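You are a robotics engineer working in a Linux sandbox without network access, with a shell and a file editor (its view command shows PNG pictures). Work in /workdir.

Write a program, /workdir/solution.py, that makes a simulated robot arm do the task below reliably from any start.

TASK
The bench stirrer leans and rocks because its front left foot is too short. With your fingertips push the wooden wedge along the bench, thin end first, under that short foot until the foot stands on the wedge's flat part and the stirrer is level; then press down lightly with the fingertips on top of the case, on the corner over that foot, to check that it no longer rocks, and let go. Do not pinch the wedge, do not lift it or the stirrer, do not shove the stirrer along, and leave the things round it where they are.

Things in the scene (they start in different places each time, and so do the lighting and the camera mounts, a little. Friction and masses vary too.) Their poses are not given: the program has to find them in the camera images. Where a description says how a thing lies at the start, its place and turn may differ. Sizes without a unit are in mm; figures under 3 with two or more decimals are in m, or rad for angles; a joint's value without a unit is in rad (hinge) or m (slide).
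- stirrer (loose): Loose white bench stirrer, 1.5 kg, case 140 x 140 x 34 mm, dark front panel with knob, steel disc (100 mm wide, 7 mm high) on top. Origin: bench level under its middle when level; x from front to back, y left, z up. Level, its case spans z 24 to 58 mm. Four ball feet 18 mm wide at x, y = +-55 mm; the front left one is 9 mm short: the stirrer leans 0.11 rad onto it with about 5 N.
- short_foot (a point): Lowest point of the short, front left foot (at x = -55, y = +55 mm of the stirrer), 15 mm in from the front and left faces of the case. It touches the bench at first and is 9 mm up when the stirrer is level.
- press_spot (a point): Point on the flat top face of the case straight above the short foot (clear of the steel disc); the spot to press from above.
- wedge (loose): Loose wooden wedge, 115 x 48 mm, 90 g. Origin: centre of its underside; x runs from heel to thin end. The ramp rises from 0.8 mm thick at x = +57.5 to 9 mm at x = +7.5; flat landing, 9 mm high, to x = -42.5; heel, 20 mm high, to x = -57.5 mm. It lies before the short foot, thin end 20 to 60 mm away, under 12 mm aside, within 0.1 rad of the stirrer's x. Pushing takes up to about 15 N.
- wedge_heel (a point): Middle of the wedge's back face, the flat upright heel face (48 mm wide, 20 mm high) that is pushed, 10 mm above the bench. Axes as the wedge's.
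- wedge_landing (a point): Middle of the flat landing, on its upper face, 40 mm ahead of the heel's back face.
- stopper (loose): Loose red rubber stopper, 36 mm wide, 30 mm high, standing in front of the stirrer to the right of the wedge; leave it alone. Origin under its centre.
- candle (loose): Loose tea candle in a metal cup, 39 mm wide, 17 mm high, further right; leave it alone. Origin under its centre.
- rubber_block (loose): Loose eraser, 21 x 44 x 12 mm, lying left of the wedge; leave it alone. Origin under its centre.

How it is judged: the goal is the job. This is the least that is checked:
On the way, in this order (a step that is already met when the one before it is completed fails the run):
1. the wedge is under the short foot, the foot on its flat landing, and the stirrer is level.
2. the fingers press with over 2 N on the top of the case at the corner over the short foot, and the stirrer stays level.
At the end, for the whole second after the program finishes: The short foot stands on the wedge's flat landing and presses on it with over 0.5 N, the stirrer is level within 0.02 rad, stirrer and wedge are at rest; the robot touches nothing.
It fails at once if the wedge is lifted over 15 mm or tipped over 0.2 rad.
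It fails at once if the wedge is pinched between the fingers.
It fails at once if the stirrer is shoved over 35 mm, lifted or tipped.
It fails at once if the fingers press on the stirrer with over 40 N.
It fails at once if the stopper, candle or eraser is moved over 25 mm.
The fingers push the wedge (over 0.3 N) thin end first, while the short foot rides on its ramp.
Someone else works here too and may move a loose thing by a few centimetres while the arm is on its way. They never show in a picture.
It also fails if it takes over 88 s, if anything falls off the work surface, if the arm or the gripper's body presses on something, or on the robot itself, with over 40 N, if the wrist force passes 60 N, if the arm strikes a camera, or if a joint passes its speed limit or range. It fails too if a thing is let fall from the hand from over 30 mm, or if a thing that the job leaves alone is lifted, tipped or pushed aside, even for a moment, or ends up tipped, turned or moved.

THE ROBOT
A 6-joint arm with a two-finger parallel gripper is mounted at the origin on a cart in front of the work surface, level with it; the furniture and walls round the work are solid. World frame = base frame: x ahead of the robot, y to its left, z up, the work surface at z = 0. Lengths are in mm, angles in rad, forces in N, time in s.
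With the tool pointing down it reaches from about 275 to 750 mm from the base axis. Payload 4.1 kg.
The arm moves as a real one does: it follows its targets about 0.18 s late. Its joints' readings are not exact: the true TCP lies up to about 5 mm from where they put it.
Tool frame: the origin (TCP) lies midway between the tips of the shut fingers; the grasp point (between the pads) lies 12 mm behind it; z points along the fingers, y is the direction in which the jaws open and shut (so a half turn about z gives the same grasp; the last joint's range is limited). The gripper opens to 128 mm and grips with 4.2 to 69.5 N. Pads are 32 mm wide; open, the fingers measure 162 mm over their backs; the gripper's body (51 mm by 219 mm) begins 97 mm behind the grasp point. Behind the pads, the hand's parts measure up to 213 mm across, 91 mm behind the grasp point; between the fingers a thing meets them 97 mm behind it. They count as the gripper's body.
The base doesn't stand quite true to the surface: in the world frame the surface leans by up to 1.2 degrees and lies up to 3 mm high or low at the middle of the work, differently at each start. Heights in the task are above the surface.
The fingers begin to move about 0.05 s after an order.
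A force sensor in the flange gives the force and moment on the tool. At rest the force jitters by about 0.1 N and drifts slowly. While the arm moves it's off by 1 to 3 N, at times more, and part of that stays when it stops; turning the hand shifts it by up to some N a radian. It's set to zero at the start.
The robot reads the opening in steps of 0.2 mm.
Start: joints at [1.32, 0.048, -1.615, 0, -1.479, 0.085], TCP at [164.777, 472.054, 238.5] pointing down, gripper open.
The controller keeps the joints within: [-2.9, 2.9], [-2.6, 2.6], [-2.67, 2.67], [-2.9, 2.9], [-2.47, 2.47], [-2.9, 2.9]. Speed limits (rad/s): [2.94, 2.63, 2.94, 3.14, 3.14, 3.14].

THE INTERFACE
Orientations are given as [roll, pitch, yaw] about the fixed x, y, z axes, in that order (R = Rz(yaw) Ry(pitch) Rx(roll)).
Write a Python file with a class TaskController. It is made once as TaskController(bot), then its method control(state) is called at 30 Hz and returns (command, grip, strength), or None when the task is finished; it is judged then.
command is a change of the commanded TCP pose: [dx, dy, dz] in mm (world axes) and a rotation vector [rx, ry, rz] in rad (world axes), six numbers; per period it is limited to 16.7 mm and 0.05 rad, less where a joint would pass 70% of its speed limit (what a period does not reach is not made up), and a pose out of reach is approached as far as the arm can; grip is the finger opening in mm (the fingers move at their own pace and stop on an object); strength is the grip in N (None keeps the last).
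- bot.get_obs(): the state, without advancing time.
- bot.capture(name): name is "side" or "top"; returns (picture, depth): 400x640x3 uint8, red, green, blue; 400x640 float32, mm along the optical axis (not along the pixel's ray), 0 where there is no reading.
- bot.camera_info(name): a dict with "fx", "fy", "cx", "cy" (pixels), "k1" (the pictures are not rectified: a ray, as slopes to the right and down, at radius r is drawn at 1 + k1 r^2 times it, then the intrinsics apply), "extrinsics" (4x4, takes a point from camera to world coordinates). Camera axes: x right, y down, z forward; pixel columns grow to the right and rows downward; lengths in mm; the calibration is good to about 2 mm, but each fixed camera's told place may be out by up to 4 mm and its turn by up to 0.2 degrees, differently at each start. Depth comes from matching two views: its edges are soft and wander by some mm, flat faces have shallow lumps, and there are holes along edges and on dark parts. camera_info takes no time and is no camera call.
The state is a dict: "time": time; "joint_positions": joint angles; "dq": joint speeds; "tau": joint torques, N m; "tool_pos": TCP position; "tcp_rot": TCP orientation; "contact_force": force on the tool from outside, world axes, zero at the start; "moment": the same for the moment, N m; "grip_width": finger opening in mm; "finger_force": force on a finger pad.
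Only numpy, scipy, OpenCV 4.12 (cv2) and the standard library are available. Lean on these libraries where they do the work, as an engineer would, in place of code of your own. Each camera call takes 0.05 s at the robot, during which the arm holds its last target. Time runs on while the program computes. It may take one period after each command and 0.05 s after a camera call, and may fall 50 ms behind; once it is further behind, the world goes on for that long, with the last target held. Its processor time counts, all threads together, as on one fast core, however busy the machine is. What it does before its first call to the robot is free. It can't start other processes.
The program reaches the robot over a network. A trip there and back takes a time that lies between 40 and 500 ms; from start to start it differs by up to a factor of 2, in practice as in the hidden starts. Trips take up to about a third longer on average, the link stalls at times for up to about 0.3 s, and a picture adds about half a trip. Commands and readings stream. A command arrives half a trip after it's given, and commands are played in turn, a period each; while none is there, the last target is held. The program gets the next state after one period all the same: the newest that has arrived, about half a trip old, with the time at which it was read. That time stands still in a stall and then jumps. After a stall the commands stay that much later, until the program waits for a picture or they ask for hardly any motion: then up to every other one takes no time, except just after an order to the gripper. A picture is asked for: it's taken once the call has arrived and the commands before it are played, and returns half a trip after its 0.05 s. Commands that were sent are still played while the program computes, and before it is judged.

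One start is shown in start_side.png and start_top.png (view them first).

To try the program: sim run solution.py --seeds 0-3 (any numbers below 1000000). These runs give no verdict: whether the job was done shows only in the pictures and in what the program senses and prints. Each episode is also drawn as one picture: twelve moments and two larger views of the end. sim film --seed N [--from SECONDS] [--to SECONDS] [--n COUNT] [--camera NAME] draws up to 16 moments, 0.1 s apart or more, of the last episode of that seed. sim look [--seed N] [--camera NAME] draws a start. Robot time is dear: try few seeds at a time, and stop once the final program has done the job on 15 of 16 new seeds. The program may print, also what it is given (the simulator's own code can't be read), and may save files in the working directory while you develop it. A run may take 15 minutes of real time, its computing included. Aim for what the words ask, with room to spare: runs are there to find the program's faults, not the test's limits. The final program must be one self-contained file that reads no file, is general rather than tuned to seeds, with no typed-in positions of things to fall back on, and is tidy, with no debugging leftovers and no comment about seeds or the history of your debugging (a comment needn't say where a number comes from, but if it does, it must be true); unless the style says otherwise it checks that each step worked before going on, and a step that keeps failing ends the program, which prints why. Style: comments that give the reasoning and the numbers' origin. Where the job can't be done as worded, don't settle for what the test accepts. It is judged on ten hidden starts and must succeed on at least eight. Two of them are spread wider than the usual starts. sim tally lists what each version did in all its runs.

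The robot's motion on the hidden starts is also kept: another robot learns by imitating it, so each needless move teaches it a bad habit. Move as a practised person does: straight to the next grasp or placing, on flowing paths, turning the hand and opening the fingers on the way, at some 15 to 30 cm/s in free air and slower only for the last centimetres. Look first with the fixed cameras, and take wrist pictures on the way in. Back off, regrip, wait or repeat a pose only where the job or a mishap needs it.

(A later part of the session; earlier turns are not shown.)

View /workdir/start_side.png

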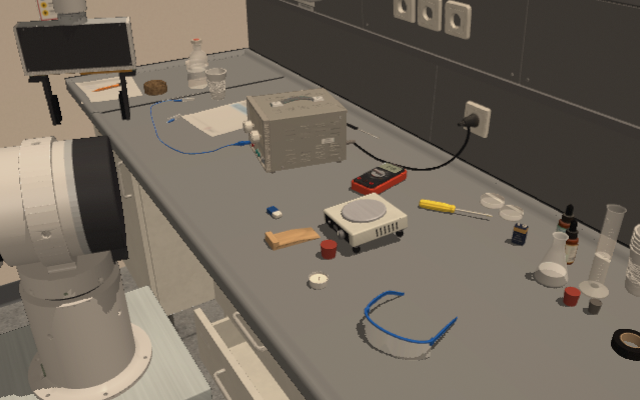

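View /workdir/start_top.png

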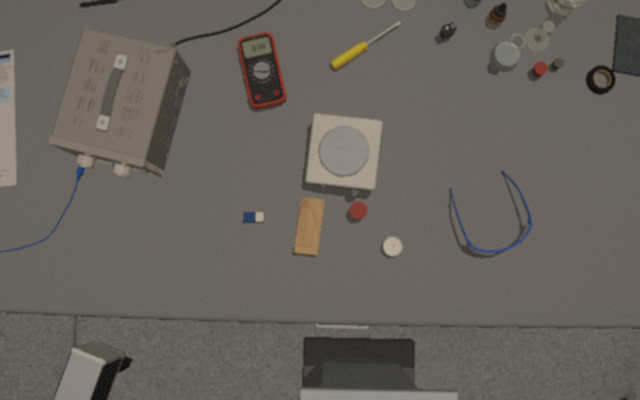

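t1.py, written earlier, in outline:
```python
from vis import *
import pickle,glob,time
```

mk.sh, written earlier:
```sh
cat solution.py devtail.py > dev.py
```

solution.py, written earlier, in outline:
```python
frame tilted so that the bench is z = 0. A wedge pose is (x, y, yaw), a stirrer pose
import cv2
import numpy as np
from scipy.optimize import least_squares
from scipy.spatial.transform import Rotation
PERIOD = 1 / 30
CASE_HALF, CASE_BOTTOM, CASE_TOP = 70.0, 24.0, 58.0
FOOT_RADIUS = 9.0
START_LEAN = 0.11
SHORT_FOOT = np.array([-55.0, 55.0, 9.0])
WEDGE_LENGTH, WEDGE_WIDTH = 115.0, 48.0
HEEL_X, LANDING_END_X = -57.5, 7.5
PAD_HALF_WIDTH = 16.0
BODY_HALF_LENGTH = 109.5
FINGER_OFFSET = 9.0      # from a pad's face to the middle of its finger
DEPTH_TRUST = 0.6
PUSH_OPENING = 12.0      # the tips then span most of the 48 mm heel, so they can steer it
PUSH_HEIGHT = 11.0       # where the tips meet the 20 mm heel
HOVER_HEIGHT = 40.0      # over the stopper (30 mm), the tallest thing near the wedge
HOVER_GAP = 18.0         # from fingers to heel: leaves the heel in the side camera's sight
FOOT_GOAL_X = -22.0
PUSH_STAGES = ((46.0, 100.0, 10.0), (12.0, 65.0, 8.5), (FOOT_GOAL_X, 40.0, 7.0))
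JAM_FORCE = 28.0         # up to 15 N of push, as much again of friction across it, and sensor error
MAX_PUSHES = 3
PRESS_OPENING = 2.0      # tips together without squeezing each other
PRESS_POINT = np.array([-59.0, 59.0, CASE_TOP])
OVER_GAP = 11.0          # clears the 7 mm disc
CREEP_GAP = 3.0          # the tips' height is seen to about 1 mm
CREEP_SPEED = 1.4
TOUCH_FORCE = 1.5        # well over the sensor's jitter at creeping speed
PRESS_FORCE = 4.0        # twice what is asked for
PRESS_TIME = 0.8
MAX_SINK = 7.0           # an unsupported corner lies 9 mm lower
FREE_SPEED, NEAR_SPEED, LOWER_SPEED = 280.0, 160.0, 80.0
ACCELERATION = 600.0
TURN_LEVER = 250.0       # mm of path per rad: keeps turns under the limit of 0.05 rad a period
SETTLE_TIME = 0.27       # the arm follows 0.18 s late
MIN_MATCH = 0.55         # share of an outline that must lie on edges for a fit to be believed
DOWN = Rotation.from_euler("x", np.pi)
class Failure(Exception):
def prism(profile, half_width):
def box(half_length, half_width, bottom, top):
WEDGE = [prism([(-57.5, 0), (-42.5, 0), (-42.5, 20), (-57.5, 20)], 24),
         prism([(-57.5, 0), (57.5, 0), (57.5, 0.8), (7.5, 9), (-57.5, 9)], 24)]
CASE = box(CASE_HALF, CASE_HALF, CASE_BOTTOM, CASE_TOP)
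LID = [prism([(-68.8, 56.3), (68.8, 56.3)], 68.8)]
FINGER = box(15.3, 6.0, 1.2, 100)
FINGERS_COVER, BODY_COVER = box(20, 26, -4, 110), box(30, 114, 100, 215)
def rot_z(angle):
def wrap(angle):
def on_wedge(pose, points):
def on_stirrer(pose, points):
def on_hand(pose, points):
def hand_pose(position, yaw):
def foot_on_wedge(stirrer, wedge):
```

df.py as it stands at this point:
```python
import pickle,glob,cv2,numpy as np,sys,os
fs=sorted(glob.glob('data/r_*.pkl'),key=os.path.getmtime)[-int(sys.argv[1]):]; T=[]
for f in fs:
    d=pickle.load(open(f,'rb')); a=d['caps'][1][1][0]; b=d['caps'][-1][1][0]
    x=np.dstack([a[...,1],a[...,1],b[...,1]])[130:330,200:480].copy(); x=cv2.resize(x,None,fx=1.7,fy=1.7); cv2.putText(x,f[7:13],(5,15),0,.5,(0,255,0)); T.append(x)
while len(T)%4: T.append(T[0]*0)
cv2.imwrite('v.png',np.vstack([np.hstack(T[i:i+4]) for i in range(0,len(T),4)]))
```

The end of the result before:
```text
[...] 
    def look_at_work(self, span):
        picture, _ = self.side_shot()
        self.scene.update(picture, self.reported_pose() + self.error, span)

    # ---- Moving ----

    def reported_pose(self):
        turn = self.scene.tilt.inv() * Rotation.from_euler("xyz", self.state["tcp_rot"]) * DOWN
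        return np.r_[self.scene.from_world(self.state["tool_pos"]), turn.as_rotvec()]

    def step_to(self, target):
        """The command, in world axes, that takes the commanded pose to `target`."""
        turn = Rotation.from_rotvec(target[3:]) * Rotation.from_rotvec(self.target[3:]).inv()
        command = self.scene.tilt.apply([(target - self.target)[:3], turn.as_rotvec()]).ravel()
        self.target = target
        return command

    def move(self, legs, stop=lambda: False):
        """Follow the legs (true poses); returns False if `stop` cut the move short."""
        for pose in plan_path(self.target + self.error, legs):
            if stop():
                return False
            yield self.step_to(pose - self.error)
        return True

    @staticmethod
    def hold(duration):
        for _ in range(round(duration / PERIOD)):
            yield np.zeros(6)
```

```bash
cd /workdir; sim run solution.py --seeds 200-207 | grep -v -E "drawn|printed"; sim tally | tail -2
```

```text
seed 200: ran (16.32 s, 0.12 s of it while the program computed)
  peaks (forces smoothed over 0.04 s; joint_speed as a share of its limit): {'wrist_N': 9.41, 'joint_speed': 0.19}
    The corner bears 8.4 N at a height of 56.4 mm.
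    Done: the foot is at x = -17.8, y = -2.7 mm of the wedge and the stirrer leans 0.006 rad
seed 201: ran (14.89 s, 0.07 s of it while the program computed)
  peaks (forces smoothed over 0.04 s; joint_speed as a share of its limit): {'wrist_N': 8.58, 'joint_speed': 0.23}
    The corner bears 7.7 N at a height of 58.5 mm.
    Done: the foot is at x = -18.5, y = -2.3 mm of the wedge and the stirrer leans 0.010 rad
seed 202: ran (14.5 s, 0.07 s of it while the program computed)
  peaks (forces smoothed over 0.04 s; joint_speed as a share of its limit): {'wrist_N': 10.45, 'joint_speed': 0.23}
    Not level yet: the foot is at x = -15.6, y = -4.9 mm of the wedge and the stirrer leans 0.052 rad
    Not level yet: the foot is at x = -24.6, y = -0.4 mm of the wedge and the stirrer leans 0.051 rad
    Stopped: pushing on the heel cannot help: the foot is at x = -24.6, y = -0.4 mm of the wedge and the stirrer leans 0.051 rad
seed 203: ran (14.2 s, 0.07 s of it while the program computed)
  peaks (forces smoothed over 0.04 s; joint_speed as a share of its limit): {'wrist_N': 9.28, 'joint_speed': 0.2}
    Not level yet: the foot is at x = -14.2, y = -5.0 mm of the wedge and the stirrer leans 0.054 rad
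    Not level yet: the foot is at x = -23.0, y = -1.2 mm of the wedge and the stirrer leans 0.052 rad
    Stopped: pushing on the heel cannot help: the foot is at x = -23.0, y = -1.2 mm of the wedge and the stirrer leans 0.052 rad
seed 204: ran (15.48 s, 0.13 s of it while the program computed)
  peaks (forces smoothed over 0.04 s; joint_speed as a share of its limit): {'wrist_N': 11.13, 'joint_speed': 0.2}
    The corner bears 9.1 N at a height of 58.0 mm.
    Done: the foot is at x = -17.4, y = -0.5 mm of the wedge and the stirrer leans 0.000 rad
seed 205: ran (6.78 s, 0.11 s of it while the program computed)
  peaks (forces smoothed over 0.04 s; joint_speed as a share of its limit): {'wrist_N': 2.29, 'joint_speed': 0.21}
    Looking again: only 49% of the outline of the stirrer was found
    Stopped: only 49% of the outline of the stirrer was found
seed 206: ran (15.89 s, 0.12 s of it while the program computed)
  peaks (forces smoothed over 0.04 s; joint_speed as a share of its limit): {'wrist_N': 11.71, 'joint_speed': 0.21}
    The corner bears 8.1 N at a height of 56.9 mm.
    Done: the foot is at x = -19.0, y = -0.1 mm of the wedge and the stirrer leans 0.002 rad
seed 207: ran (15.67 s, 0.12 s of it while the program computed)
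  peaks (forces smoothed over 0.04 s; joint_speed as a share of its limit): {'wrist_N': 9.19, 'joint_speed': 0.22}
    The corner bears 9.4 N at a height of 58.2 mm.
    Done: the foot is at x = -17.0, y = -2.4 mm of the wedge and the stirrer leans 0.007 rad
8 run
version 15, dev.py: 2 runs, on seeds 101-102; peak wrist force 10 N, highest fall 0 mm, largest shift of a thing to be left alone 10 mm
version 16, solution.py as it stands: 8 runs, on seeds 200-207; peak wrist force 12 N, highest fall 0 mm, largest shift of a thing to be left alone 10 mm
```

```bash
cd /workdir; sh mk.sh; for k in 202-203 205; do sim run dev.py --seeds $k | grep -v -E "drawn|printed|peaks"; done; cat > t11.py <<'E'
import solution as s, pickle, numpy as np, cv2,sys,glob,os
from t1 import draw
np.set_printoptions(precision=3,suppress=True,legacy='1.25',linewidth=170)
rec=[]; _f=s.fit; s.MIN_MATCH=0
def fit(name,O,*a,**k):
    p=_f(name,O,*a,**k); M=[o.measure(p,1.5) for o in O]; rec.append((name,p,[(o.camera,o.place,*m[:3]) for o,m in zip(O,M)])); return p
s.fit=fit; ims=[]
for f in sorted(glob.glob('data/r_*.pkl'),key=os.path.getmtime)[-3:]:
    d=pickle.load(open(f,'rb')); c=d['caps']
    sc=s.Scene(s.Camera(d['info']['top']),c[0][1],s.Camera(d['info']['side']),c[1][1])
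    ctr=np.r_[sc.stirrer[:2],40]-[20,0,0]; row=[draw(c[1][1][0],rec[-1][2],sc.side,rec[-1][1],ctr,6,55)]
    T=s.TaskController.__new__(s.TaskController); T.scene=sc; err=d['log'][-1][2]
    for k in (2,3):
        if k==3 and len(c)>4: sc.stirrer[3]=0; sc.wedge[:2]=s.on_stirrer(sc.stirrer,s.SHORT_FOOT+[22,0,0])[:2]
        T.state=c[k][2]; sc.update(c[k][1][0],T.reported_pose()+err,36)
        row.append(draw(c[k][1][0],rec[-2][2]+[(x[0],lambda q,p,w=rec[-1][1]:s.on_wedge(w,p),*x[2:]) for x in rec[-1][2]],sc.side,rec[-2][1],ctr,6,55))
    ims.append(np.hstack(row))
cv2.imwrite('v.png',np.vstack(ims))
E
python3 t11.py
```

View /workdir/v.png

```text
seed 202: ran (14.61 s, 0.23 s of it while the program computed)
    id 417221
    S [672.56  45.59   0.11   0.11] W [508.68  80.13   0.18] foot [104.07  -5.38]
    t 4.2 dS [ 0.03 -0.09 -0.    0.  ] dW [0.46 1.24 0.01] foot [103.41  -7.17] err [ 2.07 -0.49  4.67]
    t 8.9 dS [ 5.39 -6.87 -0.09  0.05] dW [ 2.62  1.59 -0.05] foot [-15.12  -4.57] err [ 2.07 -0.49  4.67]
    Not level yet: the foot is at x = -15.1, y = -4.6 mm of the wedge and the stirrer leans 0.051 rad
    t 13.1 dS [ 0.21  0.22 -0.    0.05] dW [ 1.79  2.34 -0.02] foot [-23.5   -2.67] err [ 2.07 -0.49  4.67]
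    Not level yet: the foot is at x = -23.5, y = -2.7 mm of the wedge and the stirrer leans 0.050 rad
    Stopped: pushing on the heel cannot help: the foot is at x = -23.5, y = -2.7 mm of the wedge and the stirrer leans 0.050 rad
seed 203: ran (14.63 s, 0.29 s of it while the program computed)
    id 372005
    S [710.39  37.1   -0.16   0.11] W [564.23 120.85  -0.17] foot [102.95  -3.46]
    t 3.9 dS [ 0.34 -0.68 -0.    0.01] dW [0.35 0.59 0.01] foot [103.25  -5.21] err [ 0.46  8.07 -2.23]
    t 8.5 dS [  2.85 -10.06  -0.1    0.05] dW [ 1.62  2.83 -0.03] foot [-12.7   -7.03] err [ 0.46  8.07 -2.23]
    Not level yet: the foot is at x = -12.7, y = -7.0 mm of the wedge and the stirrer leans 0.055 rad
    t 13.1 dS [0.15 0.52 0.01 0.05] dW [1.91 1.56 0.04] foot [-23.61  -1.08] err [ 0.46  8.07 -2.23]
    Not level yet: the foot is at x = -23.6, y = -1.1 mm of the wedge and the stirrer leans 0.051 rad
    Stopped: pushing on the heel cannot help: the foot is at x = -23.6, y = -1.1 mm of the wedge and the stirrer leans 0.051 rad
2 run
seed 205: ran (6.89 s, 0.2 s of it while the program computed)
    id 378242
    S [601.75  41.48  -0.19   0.11] W [459.37 117.41  -0.27] foot [98.55 14.32]
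    Looking again: only 49% of the outline of the stirrer was found
    Stopped: only 54% of the outline of the stirrer was found
1 run
```

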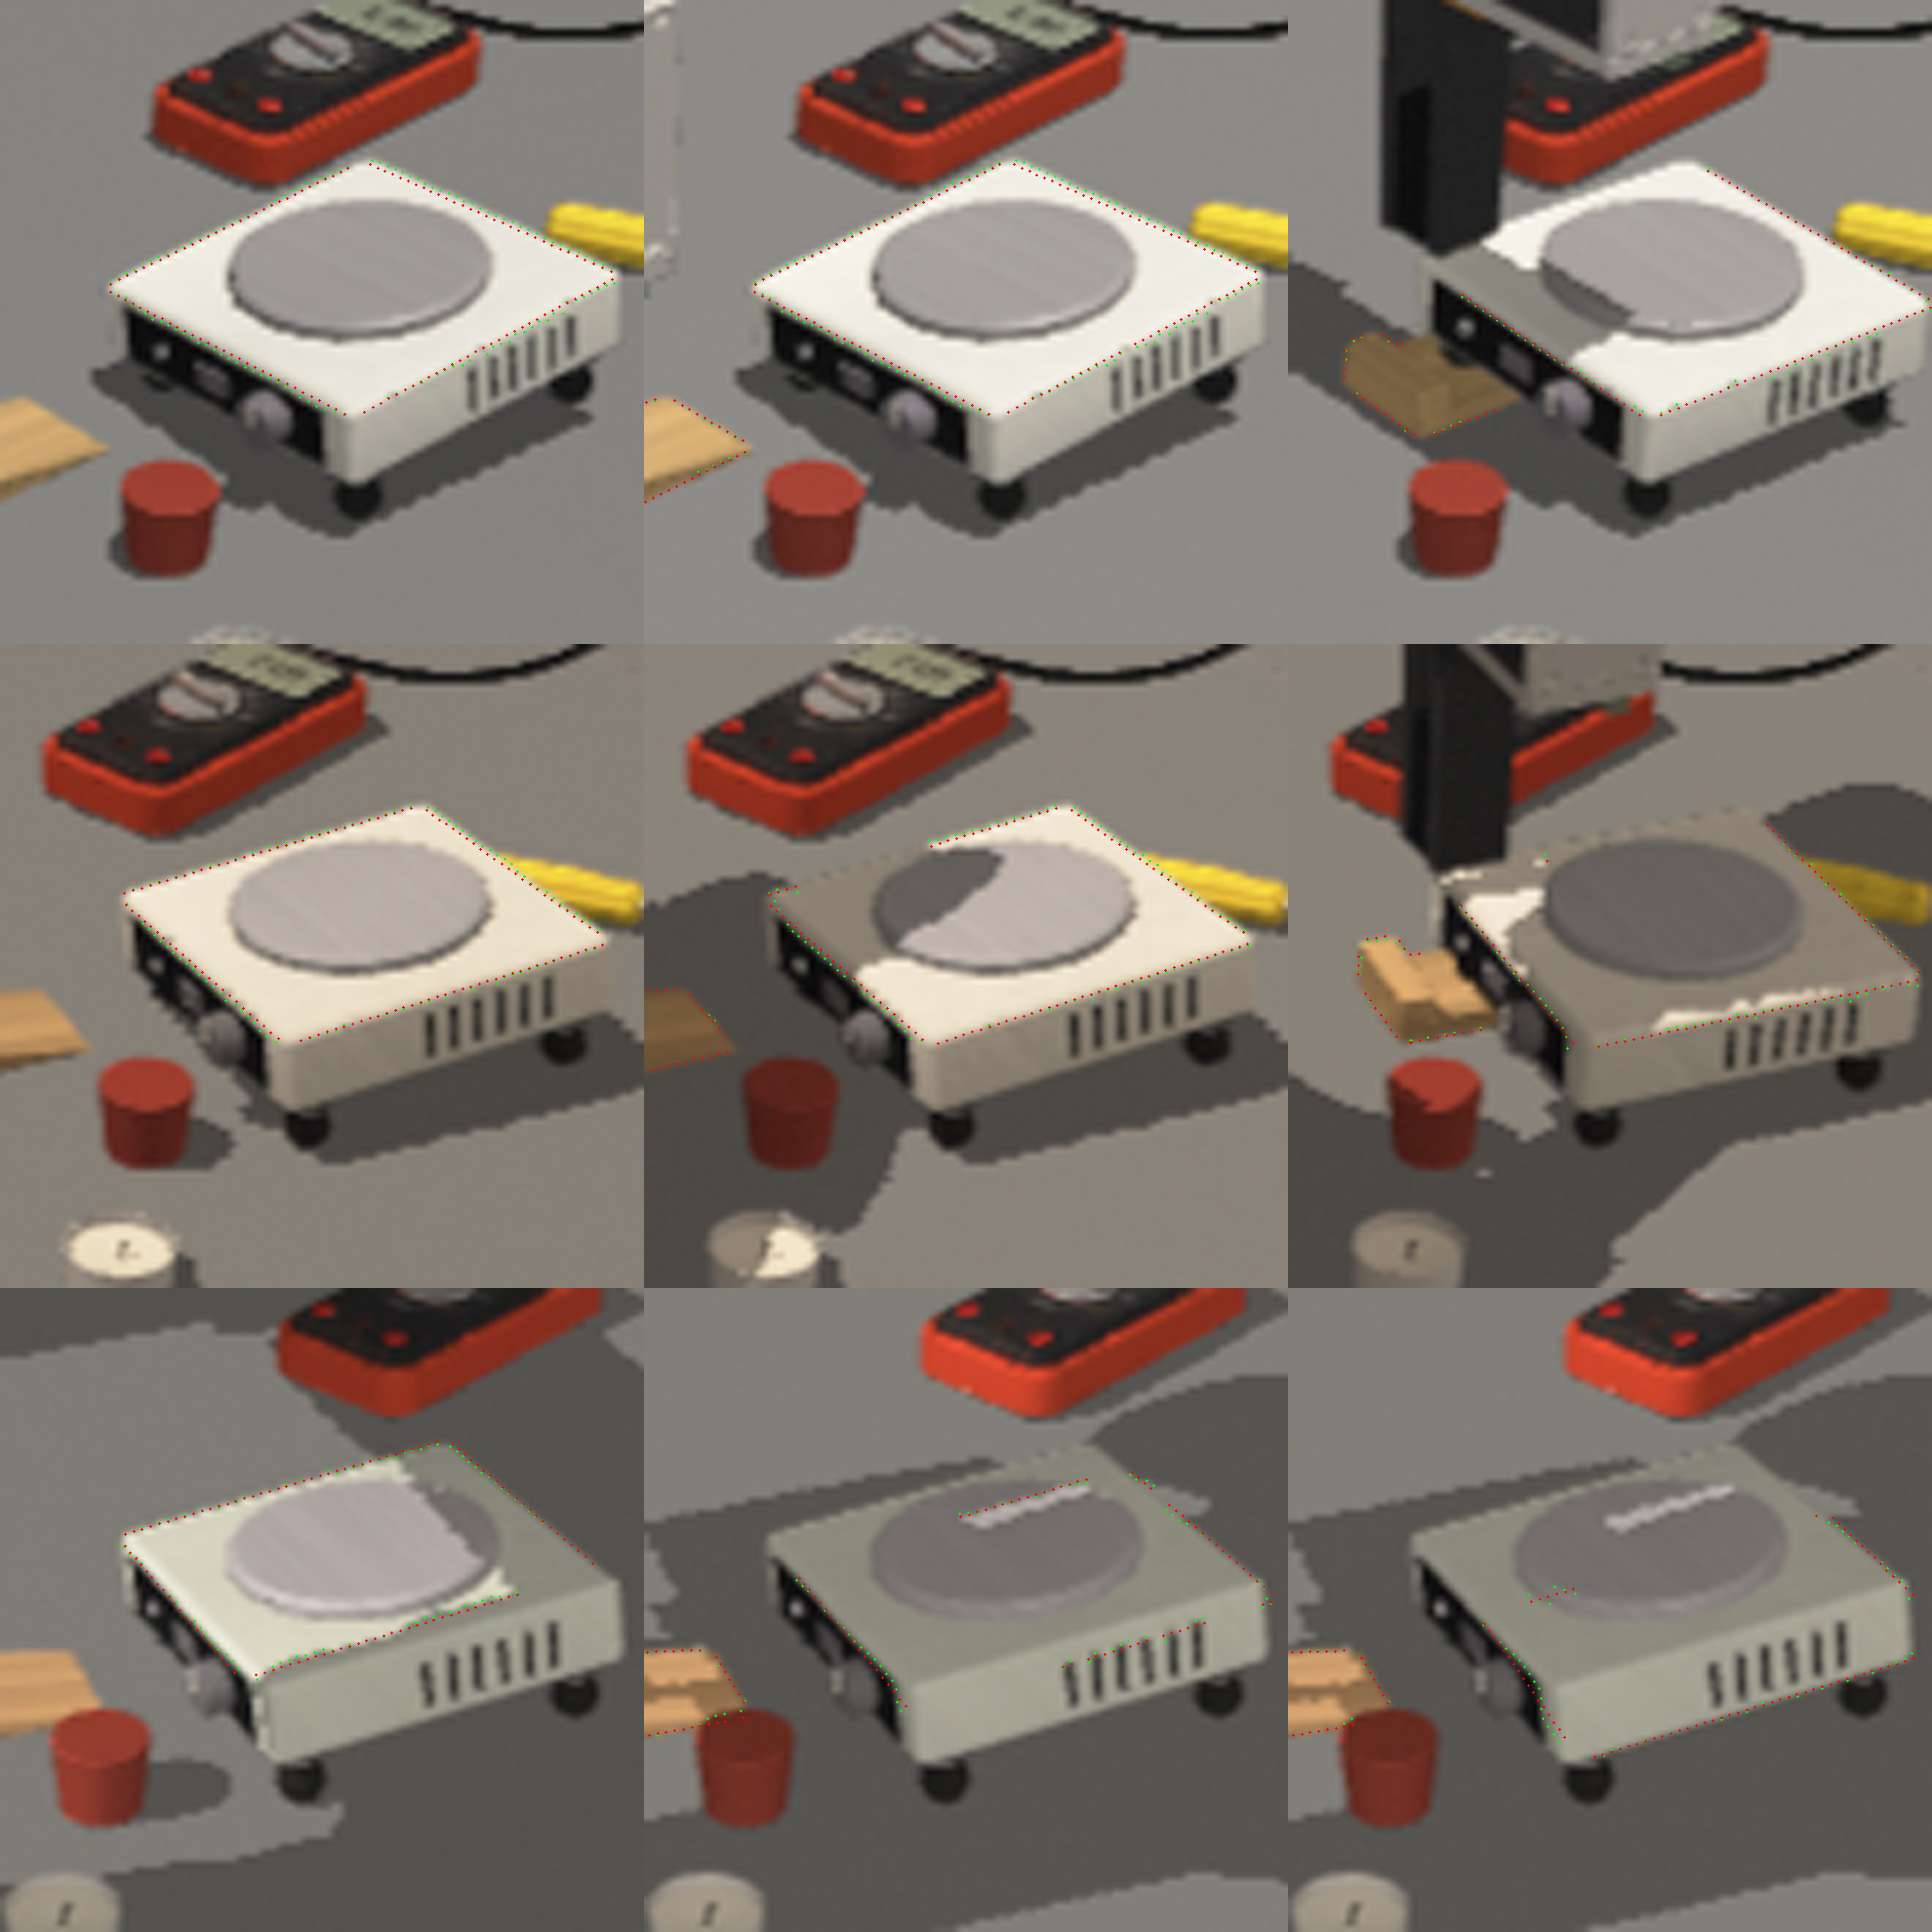

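```bash
cd /workdir; cat > t12.py <<'E'
import solution as s, pickle, numpy as np, cv2,glob
F=[];R=[]
for f in sorted(glob.glob('data/r_*.pkl')):
    d=pickle.load(open(f,'rb')); c=d['caps']
    sc=s.Scene(s.Camera(d['info']['top']),c[0][1],s.Camera(d['info']['side']),c[1][1])
    g=s.brightness(sc.side_colours(c[1][1][0]))
    a,z=np.meshgrid(np.arange(-80,80,.1),np.arange(70,-10,-.1))
    for L,P in((F,np.dstack([a*0-70,-a,z])),(R,np.dstack([a,a*0-70,z]))):
        L.append(s.sample(g,sc.side.project(s.on_stirrer(sc.stirrer,P.reshape(-1,3))).reshape(*a.shape,2),cv2.INTER_CUBIC))
out=[]
for L in(F,R):
    m=cv2.cvtColor(np.clip(np.mean(L,0)*150,0,255).astype(np.uint8),cv2.COLOR_GRAY2BGR)
    for k in range(0,1600,100): cv2.line(m,(k,0),(k,800),(0,200,0),1); cv2.putText(m,str(k//10-80),(k+2,15),0,.5,(0,0,255))
    for k in range(0,800,100): cv2.line(m,(0,k),(1600,k),(0,200,0),1); cv2.putText(m,str(70-k//10),(2,k-2),0,.5,(0,0,255))
    out.append(m)
cv2.imwrite('v.png',np.vstack(out))
E
python3 t12.py
```

View /workdir/v.png

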